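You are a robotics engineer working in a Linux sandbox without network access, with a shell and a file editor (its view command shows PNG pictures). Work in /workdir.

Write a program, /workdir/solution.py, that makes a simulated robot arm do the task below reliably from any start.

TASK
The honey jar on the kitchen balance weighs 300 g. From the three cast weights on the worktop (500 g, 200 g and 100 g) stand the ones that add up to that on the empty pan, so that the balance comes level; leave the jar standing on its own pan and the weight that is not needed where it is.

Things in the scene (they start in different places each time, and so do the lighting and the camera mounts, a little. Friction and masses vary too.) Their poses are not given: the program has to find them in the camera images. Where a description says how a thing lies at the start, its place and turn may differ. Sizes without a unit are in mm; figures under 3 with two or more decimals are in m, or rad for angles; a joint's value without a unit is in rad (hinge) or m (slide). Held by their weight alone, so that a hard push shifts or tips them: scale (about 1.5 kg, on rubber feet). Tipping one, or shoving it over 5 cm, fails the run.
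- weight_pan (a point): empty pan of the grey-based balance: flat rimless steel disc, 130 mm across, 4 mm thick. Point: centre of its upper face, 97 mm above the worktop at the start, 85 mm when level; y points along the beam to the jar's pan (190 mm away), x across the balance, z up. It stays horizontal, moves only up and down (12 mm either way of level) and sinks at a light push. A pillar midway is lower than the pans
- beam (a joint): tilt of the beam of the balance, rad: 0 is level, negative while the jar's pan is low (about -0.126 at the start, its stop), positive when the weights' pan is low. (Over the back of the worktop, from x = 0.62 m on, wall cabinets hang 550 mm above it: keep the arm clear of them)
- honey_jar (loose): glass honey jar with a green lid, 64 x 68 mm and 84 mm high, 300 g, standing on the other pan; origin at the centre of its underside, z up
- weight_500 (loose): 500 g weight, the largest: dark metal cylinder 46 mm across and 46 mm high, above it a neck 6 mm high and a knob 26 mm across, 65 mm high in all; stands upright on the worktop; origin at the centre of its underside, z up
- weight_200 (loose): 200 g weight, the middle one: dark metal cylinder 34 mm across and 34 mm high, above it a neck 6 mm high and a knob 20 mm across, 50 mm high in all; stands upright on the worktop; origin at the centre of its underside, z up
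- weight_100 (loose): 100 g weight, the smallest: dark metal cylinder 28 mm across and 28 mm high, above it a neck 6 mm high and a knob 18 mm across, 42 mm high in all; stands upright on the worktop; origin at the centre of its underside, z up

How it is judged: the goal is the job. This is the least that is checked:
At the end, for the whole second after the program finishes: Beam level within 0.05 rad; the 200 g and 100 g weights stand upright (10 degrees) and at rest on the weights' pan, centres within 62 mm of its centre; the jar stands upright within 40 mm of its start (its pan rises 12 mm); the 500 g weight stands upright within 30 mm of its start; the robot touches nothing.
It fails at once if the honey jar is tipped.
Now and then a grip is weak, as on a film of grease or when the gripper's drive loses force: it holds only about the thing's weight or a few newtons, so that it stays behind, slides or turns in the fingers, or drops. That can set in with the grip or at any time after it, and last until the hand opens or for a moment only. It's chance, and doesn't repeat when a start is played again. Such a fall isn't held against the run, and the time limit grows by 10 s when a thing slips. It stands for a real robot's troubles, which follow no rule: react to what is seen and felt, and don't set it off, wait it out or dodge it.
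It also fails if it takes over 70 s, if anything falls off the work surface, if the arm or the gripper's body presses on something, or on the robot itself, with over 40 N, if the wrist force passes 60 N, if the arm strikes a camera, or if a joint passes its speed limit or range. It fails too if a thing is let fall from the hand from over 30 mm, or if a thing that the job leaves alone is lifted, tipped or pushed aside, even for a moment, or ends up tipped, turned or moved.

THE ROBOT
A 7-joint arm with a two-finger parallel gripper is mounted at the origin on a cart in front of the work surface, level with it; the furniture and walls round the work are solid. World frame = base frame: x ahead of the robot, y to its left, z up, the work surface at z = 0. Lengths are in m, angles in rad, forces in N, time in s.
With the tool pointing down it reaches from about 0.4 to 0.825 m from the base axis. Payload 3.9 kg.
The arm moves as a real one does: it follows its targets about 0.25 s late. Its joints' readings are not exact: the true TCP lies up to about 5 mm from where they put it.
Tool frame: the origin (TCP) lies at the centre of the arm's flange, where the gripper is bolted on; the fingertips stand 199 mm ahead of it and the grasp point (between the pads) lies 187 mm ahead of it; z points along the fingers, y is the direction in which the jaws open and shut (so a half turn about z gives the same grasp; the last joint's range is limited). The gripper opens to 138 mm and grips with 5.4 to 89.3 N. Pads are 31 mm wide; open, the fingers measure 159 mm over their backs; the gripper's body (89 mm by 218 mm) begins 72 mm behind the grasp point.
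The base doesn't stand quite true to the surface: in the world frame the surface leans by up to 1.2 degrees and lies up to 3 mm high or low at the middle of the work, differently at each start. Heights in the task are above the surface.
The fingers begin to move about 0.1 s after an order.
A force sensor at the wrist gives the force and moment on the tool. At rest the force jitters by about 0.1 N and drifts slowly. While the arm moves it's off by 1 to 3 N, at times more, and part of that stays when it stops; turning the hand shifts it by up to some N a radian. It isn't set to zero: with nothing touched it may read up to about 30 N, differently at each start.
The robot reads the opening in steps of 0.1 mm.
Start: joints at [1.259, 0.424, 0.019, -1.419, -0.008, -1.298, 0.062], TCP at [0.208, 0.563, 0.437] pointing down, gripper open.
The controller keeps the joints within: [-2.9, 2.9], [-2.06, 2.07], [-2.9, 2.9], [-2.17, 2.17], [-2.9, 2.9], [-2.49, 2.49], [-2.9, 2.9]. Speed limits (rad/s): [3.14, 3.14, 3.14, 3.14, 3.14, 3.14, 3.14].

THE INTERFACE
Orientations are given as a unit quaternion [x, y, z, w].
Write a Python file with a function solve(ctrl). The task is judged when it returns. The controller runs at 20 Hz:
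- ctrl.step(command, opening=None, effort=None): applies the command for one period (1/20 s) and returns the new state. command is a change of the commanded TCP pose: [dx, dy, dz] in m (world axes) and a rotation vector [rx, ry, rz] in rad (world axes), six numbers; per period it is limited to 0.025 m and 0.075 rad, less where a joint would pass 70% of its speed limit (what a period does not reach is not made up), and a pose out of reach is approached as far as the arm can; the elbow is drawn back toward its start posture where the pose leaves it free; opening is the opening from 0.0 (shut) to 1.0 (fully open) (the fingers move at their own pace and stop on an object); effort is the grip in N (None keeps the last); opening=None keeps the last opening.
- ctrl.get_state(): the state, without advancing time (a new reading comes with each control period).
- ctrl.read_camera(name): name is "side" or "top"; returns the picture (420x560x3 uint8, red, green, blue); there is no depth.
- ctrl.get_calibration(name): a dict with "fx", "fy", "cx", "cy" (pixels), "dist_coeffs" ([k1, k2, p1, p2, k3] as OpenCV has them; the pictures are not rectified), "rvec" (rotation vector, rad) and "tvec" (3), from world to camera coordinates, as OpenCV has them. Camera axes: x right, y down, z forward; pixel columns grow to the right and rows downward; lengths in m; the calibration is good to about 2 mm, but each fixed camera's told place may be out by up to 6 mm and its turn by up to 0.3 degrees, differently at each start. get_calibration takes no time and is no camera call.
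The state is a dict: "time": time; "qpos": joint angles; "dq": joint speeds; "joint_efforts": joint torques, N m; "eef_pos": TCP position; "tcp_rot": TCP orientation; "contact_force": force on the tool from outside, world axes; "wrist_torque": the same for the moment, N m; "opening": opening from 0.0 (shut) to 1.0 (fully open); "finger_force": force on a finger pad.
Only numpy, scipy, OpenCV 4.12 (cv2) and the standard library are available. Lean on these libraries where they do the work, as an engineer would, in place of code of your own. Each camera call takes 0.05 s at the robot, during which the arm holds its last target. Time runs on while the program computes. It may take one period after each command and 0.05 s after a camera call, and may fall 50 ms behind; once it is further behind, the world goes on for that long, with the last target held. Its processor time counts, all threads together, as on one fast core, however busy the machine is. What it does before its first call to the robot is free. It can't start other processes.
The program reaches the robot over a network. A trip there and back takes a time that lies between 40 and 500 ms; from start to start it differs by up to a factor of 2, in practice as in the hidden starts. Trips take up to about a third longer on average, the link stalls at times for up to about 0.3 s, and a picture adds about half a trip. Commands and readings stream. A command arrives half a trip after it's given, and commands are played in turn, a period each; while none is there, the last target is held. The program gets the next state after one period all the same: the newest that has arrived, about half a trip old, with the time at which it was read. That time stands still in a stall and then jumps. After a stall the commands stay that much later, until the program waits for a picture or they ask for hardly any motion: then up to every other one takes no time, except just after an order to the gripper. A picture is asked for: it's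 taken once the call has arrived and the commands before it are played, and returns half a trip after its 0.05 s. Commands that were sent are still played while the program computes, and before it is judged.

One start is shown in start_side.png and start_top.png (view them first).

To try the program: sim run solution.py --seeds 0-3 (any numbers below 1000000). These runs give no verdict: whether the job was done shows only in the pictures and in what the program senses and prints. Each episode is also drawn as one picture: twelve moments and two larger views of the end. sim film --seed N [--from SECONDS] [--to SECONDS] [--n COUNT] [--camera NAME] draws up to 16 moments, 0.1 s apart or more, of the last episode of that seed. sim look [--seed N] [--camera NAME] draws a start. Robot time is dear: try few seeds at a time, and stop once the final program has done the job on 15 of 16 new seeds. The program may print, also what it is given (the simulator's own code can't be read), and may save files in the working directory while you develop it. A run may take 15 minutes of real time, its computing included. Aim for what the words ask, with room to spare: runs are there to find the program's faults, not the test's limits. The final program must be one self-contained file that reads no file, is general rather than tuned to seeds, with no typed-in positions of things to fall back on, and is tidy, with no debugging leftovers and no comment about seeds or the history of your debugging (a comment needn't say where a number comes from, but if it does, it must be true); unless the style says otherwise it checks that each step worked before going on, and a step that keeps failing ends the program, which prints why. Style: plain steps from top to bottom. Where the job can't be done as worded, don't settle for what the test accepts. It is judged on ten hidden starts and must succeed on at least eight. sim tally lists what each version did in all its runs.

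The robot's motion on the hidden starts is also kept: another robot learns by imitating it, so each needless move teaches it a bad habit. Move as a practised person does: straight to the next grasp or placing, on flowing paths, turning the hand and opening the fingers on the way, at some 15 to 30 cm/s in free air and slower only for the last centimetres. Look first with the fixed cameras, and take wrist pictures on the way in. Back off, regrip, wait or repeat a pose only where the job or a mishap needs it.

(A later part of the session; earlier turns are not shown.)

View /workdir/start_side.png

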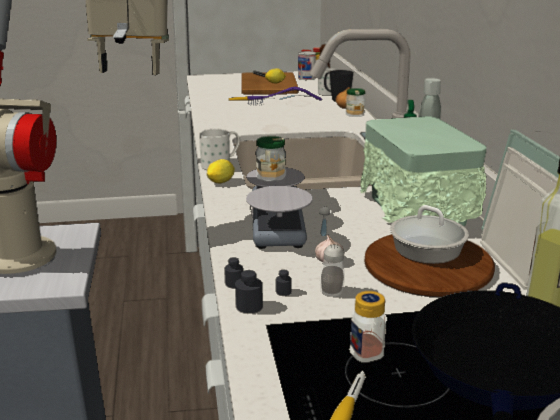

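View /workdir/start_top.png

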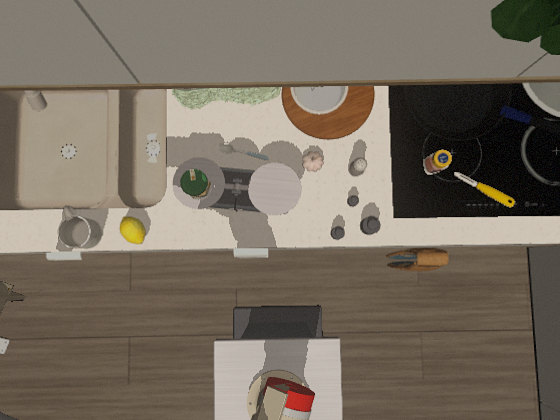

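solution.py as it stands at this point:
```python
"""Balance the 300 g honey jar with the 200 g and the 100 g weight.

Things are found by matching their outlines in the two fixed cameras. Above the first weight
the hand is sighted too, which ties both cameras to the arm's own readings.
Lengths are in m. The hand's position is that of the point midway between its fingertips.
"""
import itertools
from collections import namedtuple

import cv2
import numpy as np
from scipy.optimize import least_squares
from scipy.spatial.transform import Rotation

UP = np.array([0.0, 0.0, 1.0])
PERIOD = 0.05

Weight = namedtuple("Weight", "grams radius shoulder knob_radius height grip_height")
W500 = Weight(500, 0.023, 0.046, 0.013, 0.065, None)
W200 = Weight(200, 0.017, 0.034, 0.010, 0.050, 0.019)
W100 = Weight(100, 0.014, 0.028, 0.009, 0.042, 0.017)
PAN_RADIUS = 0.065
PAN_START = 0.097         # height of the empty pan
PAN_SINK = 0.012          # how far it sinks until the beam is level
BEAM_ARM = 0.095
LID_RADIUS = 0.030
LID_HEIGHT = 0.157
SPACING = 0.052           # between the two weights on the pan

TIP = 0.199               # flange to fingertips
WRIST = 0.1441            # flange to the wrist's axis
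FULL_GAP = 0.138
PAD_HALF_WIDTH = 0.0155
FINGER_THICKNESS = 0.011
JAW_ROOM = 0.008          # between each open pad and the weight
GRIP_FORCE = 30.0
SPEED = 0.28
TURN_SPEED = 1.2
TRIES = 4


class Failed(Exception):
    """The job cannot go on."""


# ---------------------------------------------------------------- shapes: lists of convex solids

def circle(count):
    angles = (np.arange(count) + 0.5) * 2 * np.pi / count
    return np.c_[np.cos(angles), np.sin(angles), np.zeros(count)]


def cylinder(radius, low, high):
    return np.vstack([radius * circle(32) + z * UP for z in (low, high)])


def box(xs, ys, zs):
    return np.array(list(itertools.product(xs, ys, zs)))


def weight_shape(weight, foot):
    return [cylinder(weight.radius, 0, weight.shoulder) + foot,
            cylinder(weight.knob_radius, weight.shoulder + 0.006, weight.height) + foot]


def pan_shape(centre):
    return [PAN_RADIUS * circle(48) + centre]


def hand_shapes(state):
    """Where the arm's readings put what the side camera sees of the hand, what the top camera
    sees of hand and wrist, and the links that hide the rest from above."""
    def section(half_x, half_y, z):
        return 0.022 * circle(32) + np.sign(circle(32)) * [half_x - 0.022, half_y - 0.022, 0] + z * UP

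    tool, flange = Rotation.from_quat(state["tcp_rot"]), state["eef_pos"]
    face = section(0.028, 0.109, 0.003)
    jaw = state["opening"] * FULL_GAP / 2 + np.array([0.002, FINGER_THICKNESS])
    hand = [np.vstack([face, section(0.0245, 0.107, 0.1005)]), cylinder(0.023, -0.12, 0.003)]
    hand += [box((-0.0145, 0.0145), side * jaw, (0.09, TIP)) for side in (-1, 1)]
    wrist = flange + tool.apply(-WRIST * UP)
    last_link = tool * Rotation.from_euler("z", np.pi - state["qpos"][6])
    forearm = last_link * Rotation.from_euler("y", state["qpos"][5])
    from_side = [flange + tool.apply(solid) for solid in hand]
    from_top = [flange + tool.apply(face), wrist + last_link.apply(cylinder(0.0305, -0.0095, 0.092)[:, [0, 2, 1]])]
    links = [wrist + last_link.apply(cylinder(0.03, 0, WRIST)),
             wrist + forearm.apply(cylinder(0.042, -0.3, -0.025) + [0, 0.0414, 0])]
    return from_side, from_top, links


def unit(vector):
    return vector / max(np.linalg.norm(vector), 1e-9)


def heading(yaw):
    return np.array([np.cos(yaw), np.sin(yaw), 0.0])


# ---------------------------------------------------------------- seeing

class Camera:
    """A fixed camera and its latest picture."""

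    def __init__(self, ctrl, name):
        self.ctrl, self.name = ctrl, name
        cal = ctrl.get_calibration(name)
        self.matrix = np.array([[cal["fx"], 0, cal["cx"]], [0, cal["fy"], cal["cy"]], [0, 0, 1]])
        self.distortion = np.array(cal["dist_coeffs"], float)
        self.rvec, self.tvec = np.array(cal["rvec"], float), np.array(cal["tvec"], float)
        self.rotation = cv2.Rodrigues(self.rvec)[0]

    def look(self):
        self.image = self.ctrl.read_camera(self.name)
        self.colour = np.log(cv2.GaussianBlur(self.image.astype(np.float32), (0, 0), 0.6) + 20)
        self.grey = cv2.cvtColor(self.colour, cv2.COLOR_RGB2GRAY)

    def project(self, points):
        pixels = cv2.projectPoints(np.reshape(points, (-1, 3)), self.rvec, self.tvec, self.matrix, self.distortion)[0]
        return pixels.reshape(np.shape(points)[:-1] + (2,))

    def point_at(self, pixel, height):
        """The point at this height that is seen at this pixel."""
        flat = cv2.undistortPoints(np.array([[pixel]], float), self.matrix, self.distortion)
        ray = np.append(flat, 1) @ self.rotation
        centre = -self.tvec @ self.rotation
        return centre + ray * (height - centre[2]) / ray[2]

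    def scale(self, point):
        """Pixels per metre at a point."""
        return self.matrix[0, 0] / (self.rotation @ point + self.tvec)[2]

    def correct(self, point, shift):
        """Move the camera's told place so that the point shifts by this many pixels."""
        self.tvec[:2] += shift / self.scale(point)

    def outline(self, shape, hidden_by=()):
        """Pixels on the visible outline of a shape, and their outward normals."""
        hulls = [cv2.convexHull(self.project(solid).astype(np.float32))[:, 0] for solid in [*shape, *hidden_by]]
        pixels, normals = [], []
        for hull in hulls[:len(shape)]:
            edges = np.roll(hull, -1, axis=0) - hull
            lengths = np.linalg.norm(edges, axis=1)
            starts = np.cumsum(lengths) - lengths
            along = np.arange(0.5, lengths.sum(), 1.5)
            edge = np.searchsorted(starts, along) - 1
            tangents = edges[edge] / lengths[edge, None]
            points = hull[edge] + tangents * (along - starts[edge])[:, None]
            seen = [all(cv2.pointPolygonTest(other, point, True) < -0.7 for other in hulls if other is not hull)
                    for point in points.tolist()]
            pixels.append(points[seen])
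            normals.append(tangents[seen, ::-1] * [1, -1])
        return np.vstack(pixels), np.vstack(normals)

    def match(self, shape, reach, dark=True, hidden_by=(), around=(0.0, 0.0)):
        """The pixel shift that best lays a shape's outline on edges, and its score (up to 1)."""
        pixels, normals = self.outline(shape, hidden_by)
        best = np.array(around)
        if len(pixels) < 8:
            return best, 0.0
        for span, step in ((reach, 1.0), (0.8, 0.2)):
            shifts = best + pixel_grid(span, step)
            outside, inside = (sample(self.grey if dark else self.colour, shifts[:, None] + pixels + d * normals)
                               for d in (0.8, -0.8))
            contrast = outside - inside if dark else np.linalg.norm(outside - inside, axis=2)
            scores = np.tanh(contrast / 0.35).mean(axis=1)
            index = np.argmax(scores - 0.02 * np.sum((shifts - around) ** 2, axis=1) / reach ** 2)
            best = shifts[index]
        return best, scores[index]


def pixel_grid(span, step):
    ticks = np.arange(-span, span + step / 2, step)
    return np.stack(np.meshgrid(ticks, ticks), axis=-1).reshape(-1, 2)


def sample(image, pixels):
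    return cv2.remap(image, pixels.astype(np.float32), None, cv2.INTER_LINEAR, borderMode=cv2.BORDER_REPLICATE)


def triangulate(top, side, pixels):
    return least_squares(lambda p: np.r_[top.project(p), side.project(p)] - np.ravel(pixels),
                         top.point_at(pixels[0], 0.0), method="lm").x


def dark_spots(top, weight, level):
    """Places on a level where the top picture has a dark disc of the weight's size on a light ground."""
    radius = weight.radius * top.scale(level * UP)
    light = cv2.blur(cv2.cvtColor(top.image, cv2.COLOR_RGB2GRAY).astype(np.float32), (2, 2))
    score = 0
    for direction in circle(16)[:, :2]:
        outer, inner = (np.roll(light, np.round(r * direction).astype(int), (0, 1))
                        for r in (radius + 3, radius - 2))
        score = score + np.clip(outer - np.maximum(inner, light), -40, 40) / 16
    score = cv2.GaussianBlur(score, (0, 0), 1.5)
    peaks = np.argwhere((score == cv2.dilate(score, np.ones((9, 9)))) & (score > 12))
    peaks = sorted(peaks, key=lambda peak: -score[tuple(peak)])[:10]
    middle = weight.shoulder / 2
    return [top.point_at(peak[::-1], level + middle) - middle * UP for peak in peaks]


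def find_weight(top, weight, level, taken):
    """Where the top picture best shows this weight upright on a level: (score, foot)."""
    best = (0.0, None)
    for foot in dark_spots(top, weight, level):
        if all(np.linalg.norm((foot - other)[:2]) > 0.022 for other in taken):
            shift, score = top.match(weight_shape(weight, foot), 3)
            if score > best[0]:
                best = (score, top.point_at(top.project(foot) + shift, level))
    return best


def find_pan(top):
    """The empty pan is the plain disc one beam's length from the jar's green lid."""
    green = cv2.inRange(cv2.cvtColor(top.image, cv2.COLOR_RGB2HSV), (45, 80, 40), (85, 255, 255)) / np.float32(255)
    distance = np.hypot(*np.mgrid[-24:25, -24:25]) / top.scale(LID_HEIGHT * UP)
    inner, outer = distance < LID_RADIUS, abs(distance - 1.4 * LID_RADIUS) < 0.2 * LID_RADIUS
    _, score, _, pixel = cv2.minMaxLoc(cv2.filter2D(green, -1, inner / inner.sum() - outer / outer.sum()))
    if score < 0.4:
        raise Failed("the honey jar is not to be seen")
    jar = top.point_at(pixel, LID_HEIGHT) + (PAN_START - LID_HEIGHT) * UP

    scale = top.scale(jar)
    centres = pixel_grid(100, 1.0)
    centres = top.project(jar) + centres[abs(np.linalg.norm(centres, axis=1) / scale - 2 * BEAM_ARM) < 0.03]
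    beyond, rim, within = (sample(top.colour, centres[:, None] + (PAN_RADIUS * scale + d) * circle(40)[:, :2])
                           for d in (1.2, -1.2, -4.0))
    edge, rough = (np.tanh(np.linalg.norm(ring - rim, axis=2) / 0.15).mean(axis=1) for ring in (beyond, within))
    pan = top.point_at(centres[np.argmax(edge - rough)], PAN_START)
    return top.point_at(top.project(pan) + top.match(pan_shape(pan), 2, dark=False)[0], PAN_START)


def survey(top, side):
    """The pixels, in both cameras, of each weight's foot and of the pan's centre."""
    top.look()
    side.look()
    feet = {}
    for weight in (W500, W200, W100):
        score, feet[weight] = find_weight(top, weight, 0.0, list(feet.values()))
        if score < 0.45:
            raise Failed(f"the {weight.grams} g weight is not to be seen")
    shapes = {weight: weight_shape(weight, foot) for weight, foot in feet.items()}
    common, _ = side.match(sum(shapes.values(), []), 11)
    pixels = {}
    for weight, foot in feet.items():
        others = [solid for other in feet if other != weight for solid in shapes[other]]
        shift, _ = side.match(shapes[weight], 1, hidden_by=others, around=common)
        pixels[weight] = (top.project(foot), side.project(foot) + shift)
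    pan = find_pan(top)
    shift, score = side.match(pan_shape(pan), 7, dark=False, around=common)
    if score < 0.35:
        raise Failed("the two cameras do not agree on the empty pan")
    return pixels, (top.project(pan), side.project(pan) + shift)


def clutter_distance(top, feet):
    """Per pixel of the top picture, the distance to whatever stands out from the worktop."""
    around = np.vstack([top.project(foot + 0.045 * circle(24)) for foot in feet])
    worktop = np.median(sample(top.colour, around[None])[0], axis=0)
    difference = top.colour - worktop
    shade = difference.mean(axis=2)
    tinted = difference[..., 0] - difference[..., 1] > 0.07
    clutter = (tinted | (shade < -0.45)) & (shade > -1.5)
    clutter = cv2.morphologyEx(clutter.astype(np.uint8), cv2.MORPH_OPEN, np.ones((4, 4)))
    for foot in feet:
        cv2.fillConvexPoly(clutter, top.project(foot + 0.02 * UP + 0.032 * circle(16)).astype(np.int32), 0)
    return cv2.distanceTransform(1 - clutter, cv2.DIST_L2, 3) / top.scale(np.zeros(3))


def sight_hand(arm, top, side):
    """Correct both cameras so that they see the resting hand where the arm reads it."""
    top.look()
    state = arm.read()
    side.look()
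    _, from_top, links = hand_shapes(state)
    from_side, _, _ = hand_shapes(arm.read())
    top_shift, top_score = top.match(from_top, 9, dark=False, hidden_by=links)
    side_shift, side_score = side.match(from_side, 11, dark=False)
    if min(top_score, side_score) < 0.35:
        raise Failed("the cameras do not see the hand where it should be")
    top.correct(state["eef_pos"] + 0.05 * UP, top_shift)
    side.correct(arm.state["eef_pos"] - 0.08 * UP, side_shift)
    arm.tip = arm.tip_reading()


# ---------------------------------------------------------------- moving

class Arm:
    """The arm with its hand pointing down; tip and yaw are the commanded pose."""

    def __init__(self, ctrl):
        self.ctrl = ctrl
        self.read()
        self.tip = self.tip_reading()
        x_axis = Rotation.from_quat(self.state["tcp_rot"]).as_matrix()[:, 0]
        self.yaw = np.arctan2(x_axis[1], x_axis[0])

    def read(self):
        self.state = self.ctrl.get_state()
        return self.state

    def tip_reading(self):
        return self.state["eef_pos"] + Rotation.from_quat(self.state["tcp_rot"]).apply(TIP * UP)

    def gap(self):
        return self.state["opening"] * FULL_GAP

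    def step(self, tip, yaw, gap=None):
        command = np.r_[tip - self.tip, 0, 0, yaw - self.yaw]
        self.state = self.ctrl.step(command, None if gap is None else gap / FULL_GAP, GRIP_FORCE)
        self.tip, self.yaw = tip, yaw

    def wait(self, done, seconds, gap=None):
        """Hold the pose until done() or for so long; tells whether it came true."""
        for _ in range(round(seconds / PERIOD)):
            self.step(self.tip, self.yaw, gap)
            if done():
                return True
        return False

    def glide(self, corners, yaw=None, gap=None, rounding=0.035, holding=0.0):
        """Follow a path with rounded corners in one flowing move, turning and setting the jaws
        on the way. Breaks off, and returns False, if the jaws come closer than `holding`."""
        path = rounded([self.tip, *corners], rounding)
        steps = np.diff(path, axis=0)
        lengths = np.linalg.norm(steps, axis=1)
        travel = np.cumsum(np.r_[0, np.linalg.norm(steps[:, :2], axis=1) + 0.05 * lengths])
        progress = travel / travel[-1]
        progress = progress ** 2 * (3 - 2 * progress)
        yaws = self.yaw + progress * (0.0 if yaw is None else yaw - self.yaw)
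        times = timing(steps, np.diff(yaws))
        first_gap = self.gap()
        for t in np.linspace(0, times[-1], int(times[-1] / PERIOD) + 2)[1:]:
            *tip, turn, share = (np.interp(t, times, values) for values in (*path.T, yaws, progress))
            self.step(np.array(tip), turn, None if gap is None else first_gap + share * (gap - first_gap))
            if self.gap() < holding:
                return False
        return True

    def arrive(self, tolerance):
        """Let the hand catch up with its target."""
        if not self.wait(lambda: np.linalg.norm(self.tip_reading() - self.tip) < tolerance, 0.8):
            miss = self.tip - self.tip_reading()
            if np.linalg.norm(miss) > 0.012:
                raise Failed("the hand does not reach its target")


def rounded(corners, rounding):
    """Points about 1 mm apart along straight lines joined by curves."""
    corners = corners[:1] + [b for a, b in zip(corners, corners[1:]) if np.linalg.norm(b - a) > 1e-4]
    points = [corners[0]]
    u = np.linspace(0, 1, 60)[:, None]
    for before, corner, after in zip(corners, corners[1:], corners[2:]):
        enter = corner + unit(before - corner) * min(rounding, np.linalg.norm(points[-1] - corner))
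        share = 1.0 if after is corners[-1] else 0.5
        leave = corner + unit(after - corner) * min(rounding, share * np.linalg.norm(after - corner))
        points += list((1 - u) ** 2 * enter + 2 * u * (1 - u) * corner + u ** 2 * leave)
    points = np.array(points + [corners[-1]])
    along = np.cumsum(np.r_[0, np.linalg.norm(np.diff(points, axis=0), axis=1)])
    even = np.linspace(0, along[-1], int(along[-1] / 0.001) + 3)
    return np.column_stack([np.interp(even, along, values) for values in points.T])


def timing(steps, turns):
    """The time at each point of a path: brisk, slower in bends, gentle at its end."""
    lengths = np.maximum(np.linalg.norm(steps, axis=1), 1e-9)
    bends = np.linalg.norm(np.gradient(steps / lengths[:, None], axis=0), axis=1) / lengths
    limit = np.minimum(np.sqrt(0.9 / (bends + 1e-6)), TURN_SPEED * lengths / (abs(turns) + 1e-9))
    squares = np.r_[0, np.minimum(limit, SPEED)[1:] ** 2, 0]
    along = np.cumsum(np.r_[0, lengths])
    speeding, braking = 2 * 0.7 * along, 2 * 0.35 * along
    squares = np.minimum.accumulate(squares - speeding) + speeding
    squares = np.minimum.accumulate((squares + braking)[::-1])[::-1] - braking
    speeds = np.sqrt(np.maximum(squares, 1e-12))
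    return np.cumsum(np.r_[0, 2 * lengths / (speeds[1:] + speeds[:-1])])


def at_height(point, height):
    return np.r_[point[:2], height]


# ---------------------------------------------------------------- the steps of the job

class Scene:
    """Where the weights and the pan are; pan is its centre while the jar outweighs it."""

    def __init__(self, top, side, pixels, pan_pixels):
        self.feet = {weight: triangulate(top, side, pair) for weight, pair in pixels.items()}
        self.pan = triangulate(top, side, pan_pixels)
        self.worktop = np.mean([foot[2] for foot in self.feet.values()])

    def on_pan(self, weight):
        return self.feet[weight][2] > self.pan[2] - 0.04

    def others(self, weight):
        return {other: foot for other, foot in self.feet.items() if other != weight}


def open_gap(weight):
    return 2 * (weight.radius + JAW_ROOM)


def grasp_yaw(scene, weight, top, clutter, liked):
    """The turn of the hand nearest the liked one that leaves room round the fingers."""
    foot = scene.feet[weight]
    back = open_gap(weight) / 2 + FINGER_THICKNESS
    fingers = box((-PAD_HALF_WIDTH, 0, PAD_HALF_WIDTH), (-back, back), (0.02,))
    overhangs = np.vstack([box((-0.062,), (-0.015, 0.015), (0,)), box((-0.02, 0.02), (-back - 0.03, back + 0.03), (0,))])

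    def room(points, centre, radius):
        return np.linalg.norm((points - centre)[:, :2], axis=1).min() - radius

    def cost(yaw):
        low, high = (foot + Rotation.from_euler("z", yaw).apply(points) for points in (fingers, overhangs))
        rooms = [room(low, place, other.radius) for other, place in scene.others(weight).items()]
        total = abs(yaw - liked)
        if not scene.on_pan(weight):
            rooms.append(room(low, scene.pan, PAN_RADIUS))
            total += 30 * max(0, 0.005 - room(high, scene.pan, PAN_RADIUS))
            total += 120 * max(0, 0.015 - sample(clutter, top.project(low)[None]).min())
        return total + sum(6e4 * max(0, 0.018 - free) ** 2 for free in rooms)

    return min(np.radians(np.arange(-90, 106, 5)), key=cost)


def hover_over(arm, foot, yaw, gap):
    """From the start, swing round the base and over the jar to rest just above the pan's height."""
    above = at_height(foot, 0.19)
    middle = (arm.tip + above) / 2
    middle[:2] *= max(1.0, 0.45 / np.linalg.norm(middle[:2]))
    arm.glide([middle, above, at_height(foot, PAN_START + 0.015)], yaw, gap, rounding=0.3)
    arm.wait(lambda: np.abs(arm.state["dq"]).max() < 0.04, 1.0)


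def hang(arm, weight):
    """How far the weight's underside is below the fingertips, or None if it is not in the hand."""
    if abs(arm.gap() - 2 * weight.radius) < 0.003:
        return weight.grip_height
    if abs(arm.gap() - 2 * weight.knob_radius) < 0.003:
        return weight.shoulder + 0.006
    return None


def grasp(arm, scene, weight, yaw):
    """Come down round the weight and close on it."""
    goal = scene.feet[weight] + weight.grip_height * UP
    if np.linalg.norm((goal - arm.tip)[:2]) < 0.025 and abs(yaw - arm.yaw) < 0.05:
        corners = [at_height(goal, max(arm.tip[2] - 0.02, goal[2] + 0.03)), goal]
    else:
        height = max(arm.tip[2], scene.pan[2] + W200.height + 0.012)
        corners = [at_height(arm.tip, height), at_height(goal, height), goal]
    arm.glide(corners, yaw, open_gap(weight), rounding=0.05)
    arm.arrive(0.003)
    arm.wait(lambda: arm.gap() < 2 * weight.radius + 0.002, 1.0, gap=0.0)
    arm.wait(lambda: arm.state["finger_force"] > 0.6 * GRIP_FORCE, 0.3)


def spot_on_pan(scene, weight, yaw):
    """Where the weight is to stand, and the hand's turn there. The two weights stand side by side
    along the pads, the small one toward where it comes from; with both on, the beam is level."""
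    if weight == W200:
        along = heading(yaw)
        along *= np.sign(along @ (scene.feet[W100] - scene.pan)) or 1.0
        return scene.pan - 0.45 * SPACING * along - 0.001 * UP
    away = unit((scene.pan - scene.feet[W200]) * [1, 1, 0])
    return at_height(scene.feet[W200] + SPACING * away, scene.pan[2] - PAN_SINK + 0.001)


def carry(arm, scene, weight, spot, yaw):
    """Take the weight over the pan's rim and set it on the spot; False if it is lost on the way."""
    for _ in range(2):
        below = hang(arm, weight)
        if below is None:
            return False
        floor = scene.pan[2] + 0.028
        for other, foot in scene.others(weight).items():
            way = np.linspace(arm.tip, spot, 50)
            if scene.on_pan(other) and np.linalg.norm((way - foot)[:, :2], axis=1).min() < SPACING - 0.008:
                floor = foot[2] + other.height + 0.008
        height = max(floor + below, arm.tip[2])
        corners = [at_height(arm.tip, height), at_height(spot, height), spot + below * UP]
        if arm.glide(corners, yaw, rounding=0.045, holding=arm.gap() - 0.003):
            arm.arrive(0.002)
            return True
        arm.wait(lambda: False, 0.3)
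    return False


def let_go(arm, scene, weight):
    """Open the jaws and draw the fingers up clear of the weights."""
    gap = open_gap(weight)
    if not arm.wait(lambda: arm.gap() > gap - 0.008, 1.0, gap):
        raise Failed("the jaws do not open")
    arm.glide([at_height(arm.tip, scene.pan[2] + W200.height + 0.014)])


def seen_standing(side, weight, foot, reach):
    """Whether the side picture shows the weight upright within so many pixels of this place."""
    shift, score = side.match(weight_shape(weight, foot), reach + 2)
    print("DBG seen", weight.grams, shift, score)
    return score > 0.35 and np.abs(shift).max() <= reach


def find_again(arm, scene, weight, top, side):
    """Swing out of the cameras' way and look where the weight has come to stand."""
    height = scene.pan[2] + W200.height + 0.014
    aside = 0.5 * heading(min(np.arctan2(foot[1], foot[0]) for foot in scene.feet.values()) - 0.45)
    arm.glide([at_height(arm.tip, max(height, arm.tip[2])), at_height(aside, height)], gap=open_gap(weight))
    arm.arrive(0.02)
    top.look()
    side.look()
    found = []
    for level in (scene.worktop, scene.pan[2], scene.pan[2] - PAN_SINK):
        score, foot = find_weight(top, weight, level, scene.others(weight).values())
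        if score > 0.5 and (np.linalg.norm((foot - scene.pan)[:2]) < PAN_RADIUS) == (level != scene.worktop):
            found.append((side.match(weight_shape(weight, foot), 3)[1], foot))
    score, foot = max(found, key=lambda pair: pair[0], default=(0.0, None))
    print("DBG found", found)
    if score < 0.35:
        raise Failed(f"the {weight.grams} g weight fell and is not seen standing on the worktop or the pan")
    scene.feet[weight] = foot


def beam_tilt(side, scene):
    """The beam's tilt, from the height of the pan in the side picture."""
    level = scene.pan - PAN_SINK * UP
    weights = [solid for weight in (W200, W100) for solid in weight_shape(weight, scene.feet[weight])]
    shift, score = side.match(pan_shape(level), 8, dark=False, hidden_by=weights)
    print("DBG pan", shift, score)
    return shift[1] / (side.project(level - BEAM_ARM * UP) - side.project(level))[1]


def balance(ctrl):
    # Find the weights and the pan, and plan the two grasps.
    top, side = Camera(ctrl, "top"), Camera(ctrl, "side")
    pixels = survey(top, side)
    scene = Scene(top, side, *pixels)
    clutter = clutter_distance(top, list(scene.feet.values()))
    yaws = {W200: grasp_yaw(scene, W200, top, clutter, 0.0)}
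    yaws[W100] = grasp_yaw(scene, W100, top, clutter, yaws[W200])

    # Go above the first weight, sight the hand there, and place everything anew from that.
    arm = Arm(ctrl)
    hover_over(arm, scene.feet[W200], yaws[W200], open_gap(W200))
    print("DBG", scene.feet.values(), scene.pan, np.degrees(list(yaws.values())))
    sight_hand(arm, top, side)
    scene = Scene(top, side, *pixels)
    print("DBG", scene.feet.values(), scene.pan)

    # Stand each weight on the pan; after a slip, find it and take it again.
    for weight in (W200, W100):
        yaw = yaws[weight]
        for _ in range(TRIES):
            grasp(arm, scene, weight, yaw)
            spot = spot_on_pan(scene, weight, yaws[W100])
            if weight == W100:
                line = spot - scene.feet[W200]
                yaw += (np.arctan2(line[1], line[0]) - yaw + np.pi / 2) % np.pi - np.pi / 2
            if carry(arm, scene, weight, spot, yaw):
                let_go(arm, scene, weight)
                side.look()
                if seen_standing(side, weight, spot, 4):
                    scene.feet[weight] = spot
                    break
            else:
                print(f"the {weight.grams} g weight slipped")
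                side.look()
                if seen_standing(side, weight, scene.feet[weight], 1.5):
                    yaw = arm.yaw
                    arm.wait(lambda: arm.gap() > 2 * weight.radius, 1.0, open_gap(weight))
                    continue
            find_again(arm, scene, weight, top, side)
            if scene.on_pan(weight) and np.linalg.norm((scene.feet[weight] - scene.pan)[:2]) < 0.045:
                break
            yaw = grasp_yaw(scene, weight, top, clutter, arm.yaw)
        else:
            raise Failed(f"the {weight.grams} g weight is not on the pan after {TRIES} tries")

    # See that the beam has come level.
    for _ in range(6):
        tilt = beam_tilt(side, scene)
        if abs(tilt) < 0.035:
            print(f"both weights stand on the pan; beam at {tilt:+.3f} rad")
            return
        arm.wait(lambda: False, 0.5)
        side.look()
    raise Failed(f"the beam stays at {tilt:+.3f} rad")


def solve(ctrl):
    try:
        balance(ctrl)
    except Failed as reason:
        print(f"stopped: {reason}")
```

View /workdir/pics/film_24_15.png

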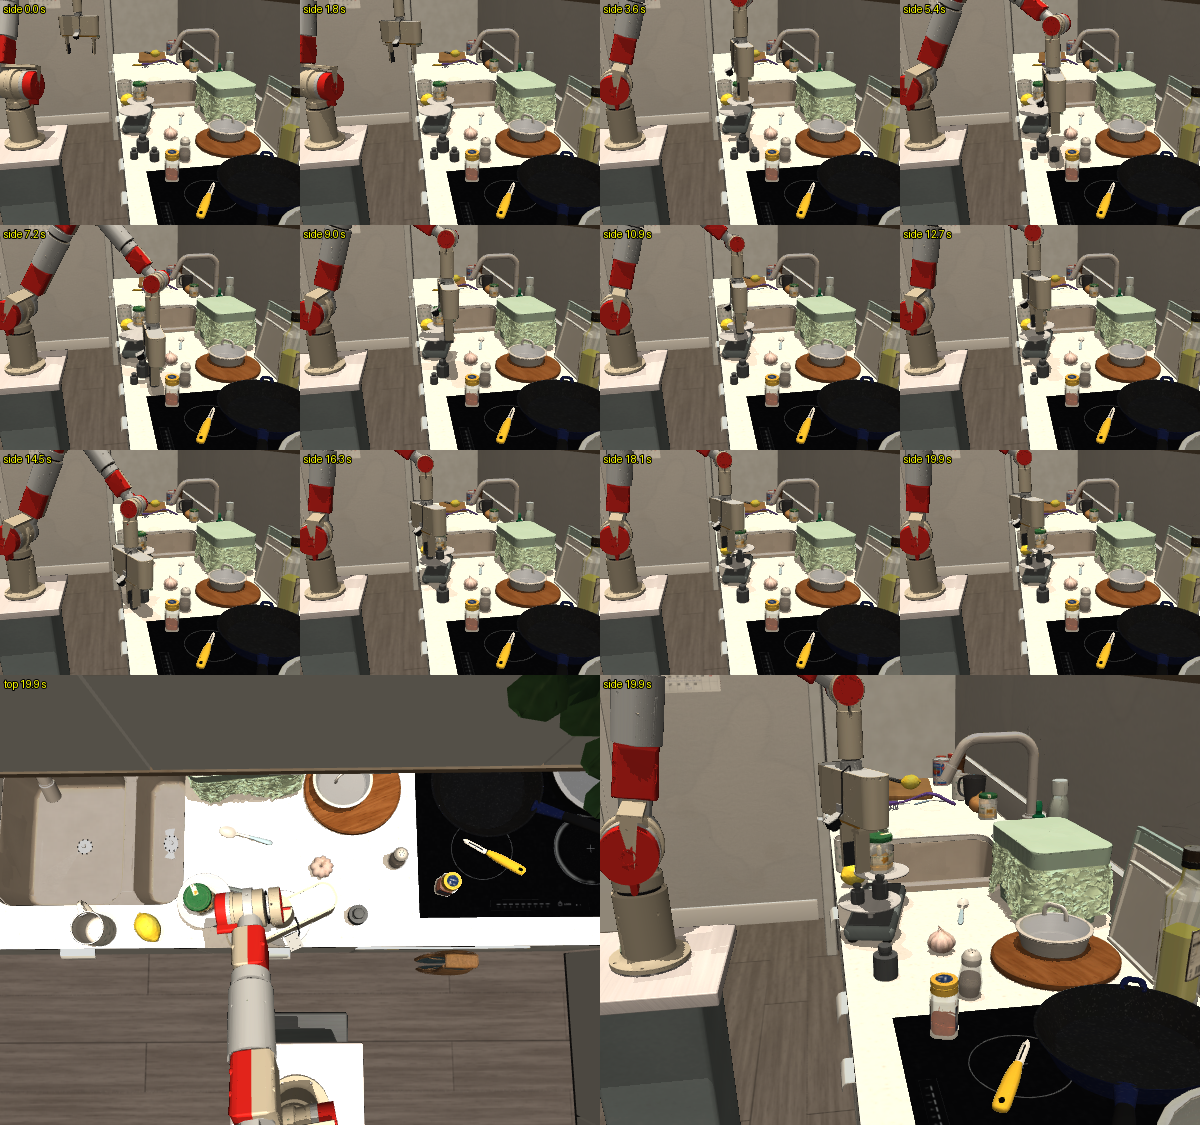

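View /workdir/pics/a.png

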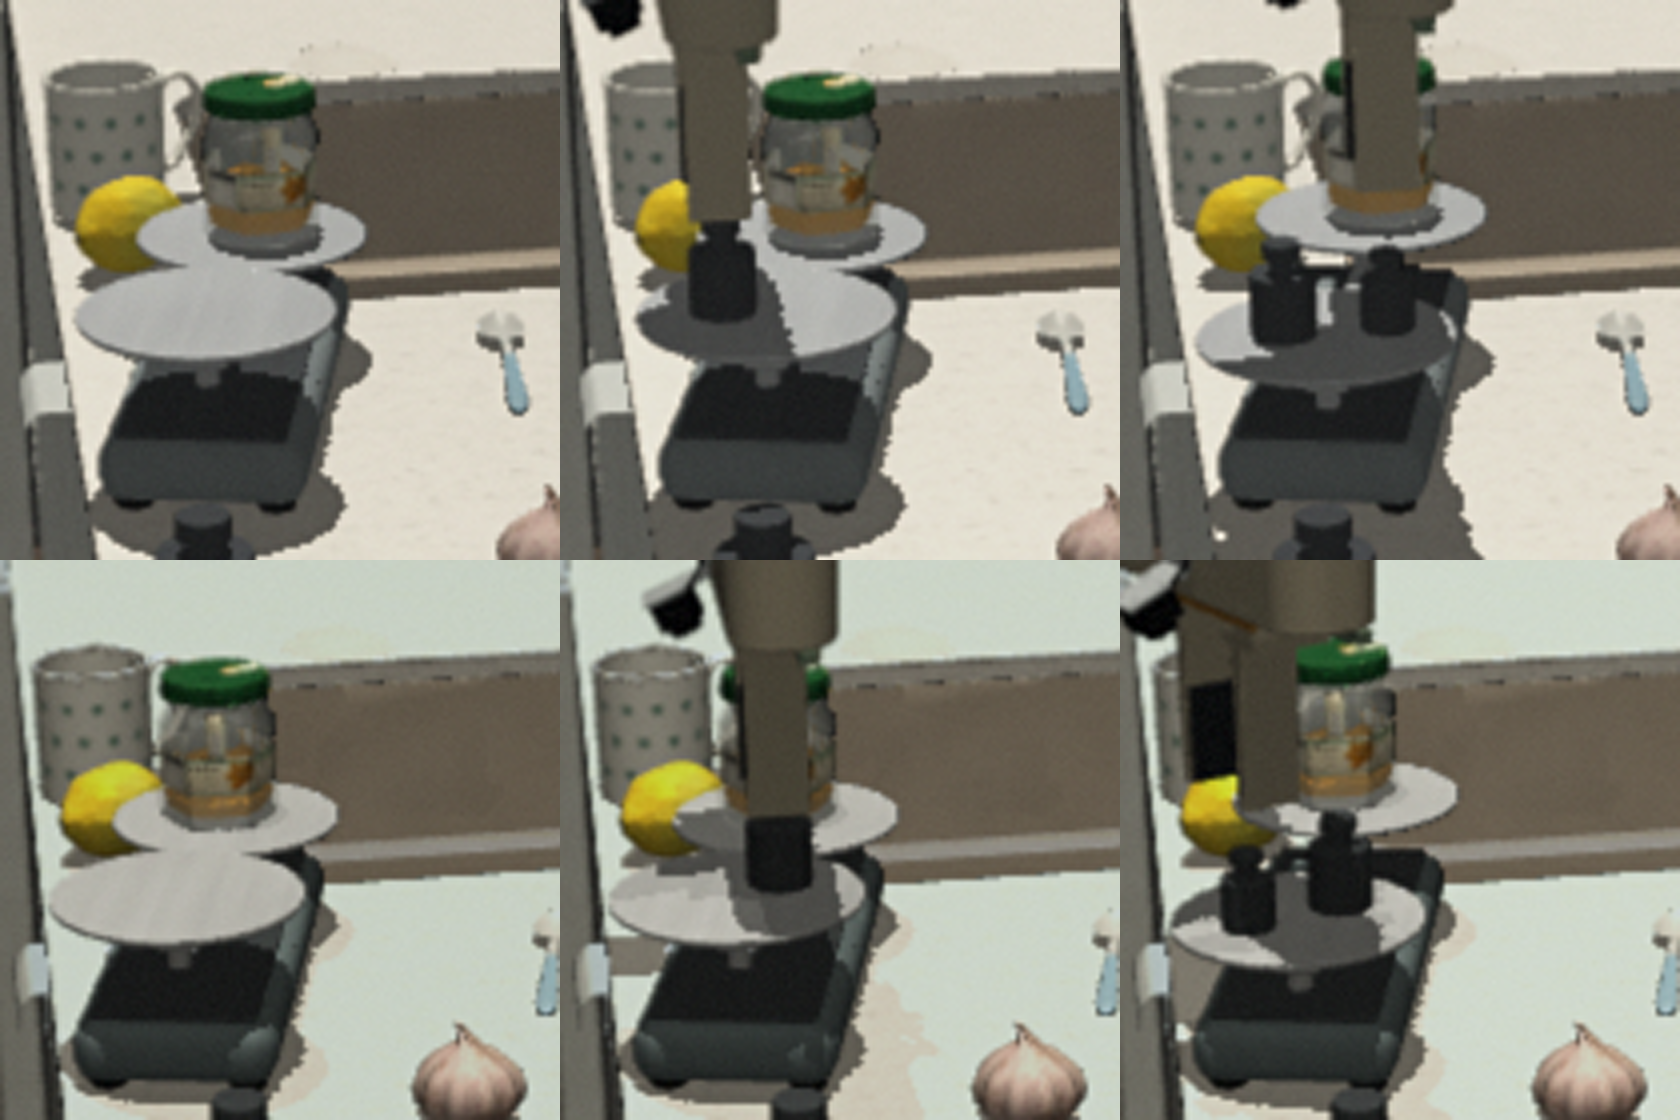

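```bash
cd /workdir; python3 - <<'E'
import re
s=open('solution.py').read()
def sub(name,new):
    global s
    m=re.search(r'^def %s\(.*?(?=^\n\n)'%name,s,re.S|re.M); s=s[:m.start()]+new.lstrip('\n')+s[m.end():]
def rep(a,b):
    global s
    assert s.count(a)==1,a
    s=s.replace(a,b)
rep('JAW_ROOM = 0.008 ','JAW_ROOM = 0.009 ')
rep('GRIP_FORCE = 30.0','GRIP_FORCE = 20.0')
rep('TIP = 0.199 ','START_TARGET = np.array([0.208, 0.563, 0.437])   # the controller\'s target for the flange at the start\nTIP = 0.199 ')
rep('''        self.tip = self.tip_reading()
        x_axis''','''        self.tip = START_TARGET - TIP * UP
        x_axis''')
rep('''    arm.tip = arm.tip_reading()
''','')
rep('''    arm.wait(lambda: np.abs(arm.state["dq"]).max() < 0.04, 1.0)
''','''    arm.arrive(0.008)
''')
sub('hang','''
def holds(arm, weight):
    return abs(arm.gap() - 2 * weight.radius) < 0.003
''')
rep('''    arm.arrive(0.003)
    arm.wait(lambda: arm.gap() < 2 * weight.radius + 0.002, 1.0, gap=0.0)
    arm.wait(lambda: arm.state["finger_force"] > 0.6 * GRIP_FORCE, 0.3)
''','''    arm.arrive(0.0025)
    # The jaws close no further than round the knob, so they cannot land on it after a slip.
    arm.wait(lambda: arm.gap() < 2 * weight.radius + 0.002, 1.0, gap=2 * weight.knob_radius + 0.003)
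    arm.wait(lambda: arm.state["finger_force"] > 0.6 * GRIP_FORCE, 0.3)
''')
sub('carry','''
def carry(arm, scene, weight, spot, yaw):
    """Take the weight over the pan's rim and set it on the spot; False if it is lost on the way."""
    clear = scene.pan[2] + 0.028
    way = np.linspace(arm.tip, spot, 50)
    for other, foot in scene.others(weight).items():
        if scene.on_pan(other) and np.linalg.norm((way - foot)[:, :2], axis=1).min() < SPACING - 0.008:
            clear = foot[2] + other.height + 0.008
    corners = [at_height(arm.tip, clear), at_height(spot, clear), spot]
    corners = [corner + weight.grip_height * UP for corner in corners]
    if holds(arm, weight) and arm.glide(corners, yaw, rounding=0.045, as_long_as=lambda: holds(arm, weight)):
        arm.arrive(0.002)
        return True
    return False
''')
rep('rounding=0.035, holding=0.0):','rounding=0.035, as_long_as=lambda: True):')
rep('Breaks off, and returns False, if the jaws come closer than `holding`."""','Returns False if it broke off because as_long_as() no longer held."""')
rep('if self.gap() < holding:','if not as_long_as():')
sub('let_go','''
def let_go(arm, weight, height):
    """Open the jaws and draw the fingers up to this height."""
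    gap = open_gap(weight) + 0.006
    if not arm.wait(lambda: arm.gap() > 2 * weight.radius + 0.008, 1.0, gap):
        raise Failed("the jaws do not open")
    arm.glide([at_height(arm.tip, max(height, arm.tip[2] + 0.002))])
''')
sub('seen_standing','''
def seen_standing(side, weight, foot, reach):
    """The weight's foot if the side picture shows it upright within so many pixels, else None."""
    shift, score = side.match(weight_shape(weight, foot), reach + 2)
    print("DBG seen", weight.grams, shift, score)
    if score < 0.3 or np.abs(shift).max() > reach:
        return None
    return side.point_at(side.project(foot) + shift, foot[2])
''')
sub('beam_tilt','''
def beam_tilt(side, scene):
    """The beam's tilt, from how far the 200 g weight has sunk in the side picture."""
    level = at_height(scene.feet[W200], scene.pan[2] - PAN_SINK)
    shift, score = side.match(weight_shape(W200, level), 8, hidden_by=weight_shape(W100, scene.feet[W100]))
    print("DBG pan", shift, score)
    if score < 0.25:
        raise Failed("the 200 g weight is no longer seen standing on the pan")
    return shift[1] / (side.project(level - BEAM_ARM * UP) - side.project(level))[1]
''')
a=s.index("            if carry(arm, scene, weight, spot, yaw):"); b=s.index("            find_again(arm, scene, weight, top, side)\n            if")
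s=s[:a]+'''            if carry(arm, scene, weight, spot, yaw):
                let_go(arm, weight, scene.overhead)
                side.look()
                foot = seen_standing(side, weight, spot if weight == W100 else at_height(spot, scene.pan[2]), 4)
                if foot is not None:
                    scene.feet[weight] = foot
                    break
            else:
                print(f"the {weight.grams} g weight slipped")
                let_go(arm, weight, scene.feet[weight][2] + weight.height + 0.02)
                side.look()
                if seen_standing(side, weight, scene.feet[weight], 1.5) is not None:
                    yaw = first_yaw
                    continue
'''+s[b:]
rep('''            grasp(arm, scene, weight, yaw)
''','''            grasp(arm, scene, weight, yaw)
            first_yaw = yaw
''')
rep('''        self.worktop = np''','''        self.overhead = self.pan[2] + W200.height + 0.014   # fingertips pass above everything here
        self.worktop = np''')
rep("max(arm.tip[2], scene.pan[2] + W200.height + 0.012)","max(arm.tip[2], scene.overhead)")
rep("    height = scene.pan[2] + W200.height + 0.014\n    aside","    height = scene.overhead\n    aside")
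open('solution.py','w').write(s)
E
cat solution.py dev/wrap.py > dev/try.py; sim run dev/try.py --seeds 1-8
```

```text
seed 1: ran (20.29 s, 0.16 s of it while the program computed)
  peaks (forces smoothed over 0.04 s; joint_speed as a share of its limit): {'wrist_N': 8.99, 'joint_speed': 0.2}
  printed:
    DBG dict_values([array([ 0.4429, -0.1306, -0.0079]), array([ 0.5409, -0.1621, -0.0094]), array([ 0.4249, -0.2615, -0.0077])]) [0.5131 0.0145 0.0889] [0. 0.]
    DBG dict_values([array([ 0.442 , -0.1341, -0.0021]), array([ 0.5395, -0.1653, -0.0036]), array([ 0.4237, -0.2646, -0.0019])]) [0.5124 0.0105 0.0943]
    the 200 g weight slipped
    DBG seen 200 [-0.5 -0.3] 0.80127597
    DBG seen 200 [ 0.6 -0.4] 0.5413109
    DBG seen 100 [1.  0.2] 0.7207161
    DBG pan [-0.   0.8] 0.84029555
    both weights stand on the pan; beam at +0.019 rad
seed 2: ran (17.46 s, 0.12 s of it while the program computed)
  peaks (forces smoothed over 0.04 s; joint_speed as a share of its limit): {'wrist_N': 6.82, 'joint_speed': 0.44}
  printed:
    DBG dict_values([array([ 0.4266, -0.2397, -0.0005]), array([ 0.441 , -0.1032, -0.0022]), array([ 0.4946, -0.2076, -0.0005])]) [0.4959 0.0063 0.1003] [45. 45.]
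    DBG dict_values([array([ 0.4274, -0.2382, -0.0064]), array([ 0.4416, -0.1011, -0.0081]), array([ 0.4955, -0.2061, -0.0064])]) [0.4965 0.0088 0.0946]
    DBG seen 200 [0.4 2.2] 0.74849993
    DBG seen 100 [-0.   0.2] 0.7481207
    DBG pan [-0.2  0.6] 0.72825897
    both weights stand on the pan; beam at +0.014 rad
seed 3: ran (18.19 s, 0.14 s of it while the program computed)
  peaks (forces smoothed over 0.04 s; joint_speed as a share of its limit): {'wrist_N': 5.59, 'joint_speed': 0.2}
  printed:
    DBG dict_values([array([ 0.4507, -0.2502, -0.0061]), array([ 0.4536, -0.1258, -0.0077]), array([ 0.546 , -0.2489, -0.0047])]) [0.508  0.0231 0.09  ] [0. 0.]
    DBG dict_values([array([ 0.4497, -0.2455, -0.002 ]), array([ 0.4527, -0.1215, -0.0033]), array([ 0.5451, -0.2443, -0.0006])]) [0.507  0.0269 0.0949]
    DBG seen 200 [1.  0.2] 0.5987327
    DBG seen 100 [1.2 0.6] 0.7536861
    DBG pan [-0. -0.] 0.69701827
    both weights stand on the pan; beam at -0.000 rad
seed 4: ran (17.74 s, 0.15 s of it while the program computed)
  peaks (forces smoothed over 0.04 s; joint_speed as a share of its limit): {'wrist_N': 12.34, 'joint_speed': 0.2}
  printed:
    DBG dict_values([array([ 0.4292, -0.2491,  0.0002]), array([ 0.5188, -0.2118, -0.0006]), array([ 0.4649, -0.1589, -0.0006])]) [0.4699 0.043  0.0975] [0. 0.]
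    DBG dict_values([array([ 0.4338, -0.2481,  0.0005]), array([ 0.5236, -0.2105, -0.0003]), array([ 0.4697, -0.1578, -0.0003])]) [0.4752 0.0441 0.0981]
    DBG seen 200 [ 0.6 -0.2] 0.5942845
    DBG seen 100 [ 0.6 -0. ] 0.7476151
    DBG pan [-0.   0.6] 0.72080314
    both weights stand on the pan; beam at +0.014 rad
seed 5: ran (18.18 s, 0.12 s of it while the program computed)
  peaks (forces smoothed over 0.04 s; joint_speed as a share of its limit): {'wrist_N': 7.17, 'joint_speed': 0.22}
  printed:
    DBG dict_values([array([ 0.5153, -0.186 , -0.0015]), array([ 0.4189, -0.2239, -0.0024]), array([ 0.4679, -0.1391, -0.0007])]) [0.5035 0.0463 0.102 ] [  0. -15.]
    DBG dict_values([array([ 0.5211, -0.1852, -0.0067]), array([ 0.4243, -0.2232, -0.0076]), array([ 0.4735, -0.1381, -0.0059])]) [0.5091 0.0481 0.0969]
    DBG seen 200 [ 0.4 -0. ] 0.70342636
    DBG seen 100 [0.8 0.8] 0.81804353
    DBG pan [0.2 0.6] 0.75683343
    both weights stand on the pan; beam at +0.014 rad
seed 6: ran (19.22 s, 0.13 s of it while the program computed)
  peaks (forces smoothed over 0.04 s; joint_speed as a share of its limit): {'wrist_N': 14.12, 'joint_speed': 0.22}
  printed:
    DBG dict_values([array([ 0.4398, -0.0676,  0.007 ]), array([ 0.4253, -0.157 ,  0.0073]), array([ 0.4738, -0.2357,  0.0057])]) [0.4549 0.0554 0.1036] [0. 0.]
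    DBG dict_values([array([ 0.4398, -0.0644,  0.0018]), array([ 0.4252, -0.1541,  0.0021]), array([ 0.4738, -0.2331,  0.0005])]) [0.4551 0.059  0.0988]
    DBG seen 200 [ 1.4 -0. ] 0.6554353
    DBG seen 100 [1.2 0.8] 0.81808656
    DBG pan [-0.2  0.2] 0.83320844
    both weights stand on the pan; beam at +0.005 rad
seed 7: ran (19.05 s, 0.13 s of it while the program computed)
  peaks (forces smoothed over 0.04 s; joint_speed as a share of its limit): {'wrist_N': 13.92, 'joint_speed': 0.23}
  printed:
    DBG dict_values([array([ 0.4545, -0.1386, -0.0018]), array([ 0.4625, -0.2219, -0.0013]), array([ 0.5621, -0.235 , -0.0013])]) [0.5251 0.0425 0.0999] [0. 0.]
    DBG dict_values([array([ 0.4592, -0.1346, -0.0018]), array([ 0.4673, -0.2179, -0.0014]), array([ 0.5671, -0.2312, -0.0014])]) [0.5296 0.0465 0.1004]
    DBG seen 200 [-0.  -0.6] 0.5968018
    DBG seen 100 [-0.8 -0. ] 0.6846688
    DBG pan [0.2 0.4] 0.7135607
    both weights stand on the pan; beam at +0.009 rad
seed 8: ran (18.85 s, 0.13 s of it while the program computed)
  peaks (forces smoothed over 0.04 s; joint_speed as a share of its limit): {'wrist_N': 11.07, 'joint_speed': 0.46}
  printed:
    DBG dict_values([array([ 0.4375, -0.1713, -0.0053]), array([ 0.4939, -0.2223, -0.0047]), array([ 0.423 , -0.239 , -0.0035])]) [ 0.5451 -0.0103  0.0913] [ 0. 40.]
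    DBG dict_values([array([ 0.4379, -0.1666, -0.0053]), array([ 0.4944, -0.2175, -0.0048]), array([ 0.4234, -0.2343, -0.0036])]) [ 0.5459 -0.0055  0.092 ]
    DBG seen 200 [ 1.  -0.8] 0.47711262
    DBG seen 100 [ 0.4 -0.2] 0.64734674
    DBG pan [0.4 0.4] 0.6119144
    both weights stand on the pan; beam at +0.009 rad
seed 1 drawn, picture: /workdir/pics/film_32_1.png
seed 2 drawn, picture: /workdir/pics/film_32_2.png
seed 3 drawn, picture: /workdir/pics/film_32_3.png
seed 4 drawn, picture: /workdir/pics/film_32_4.png
seed 5 drawn, picture: /workdir/pics/film_32_5.png
seed 6 drawn, picture: /workdir/pics/film_32_6.png
seed 7 drawn, picture: /workdir/pics/film_32_7.png
seed 8 drawn, picture: /workdir/pics/film_32_8.png
8 run
```

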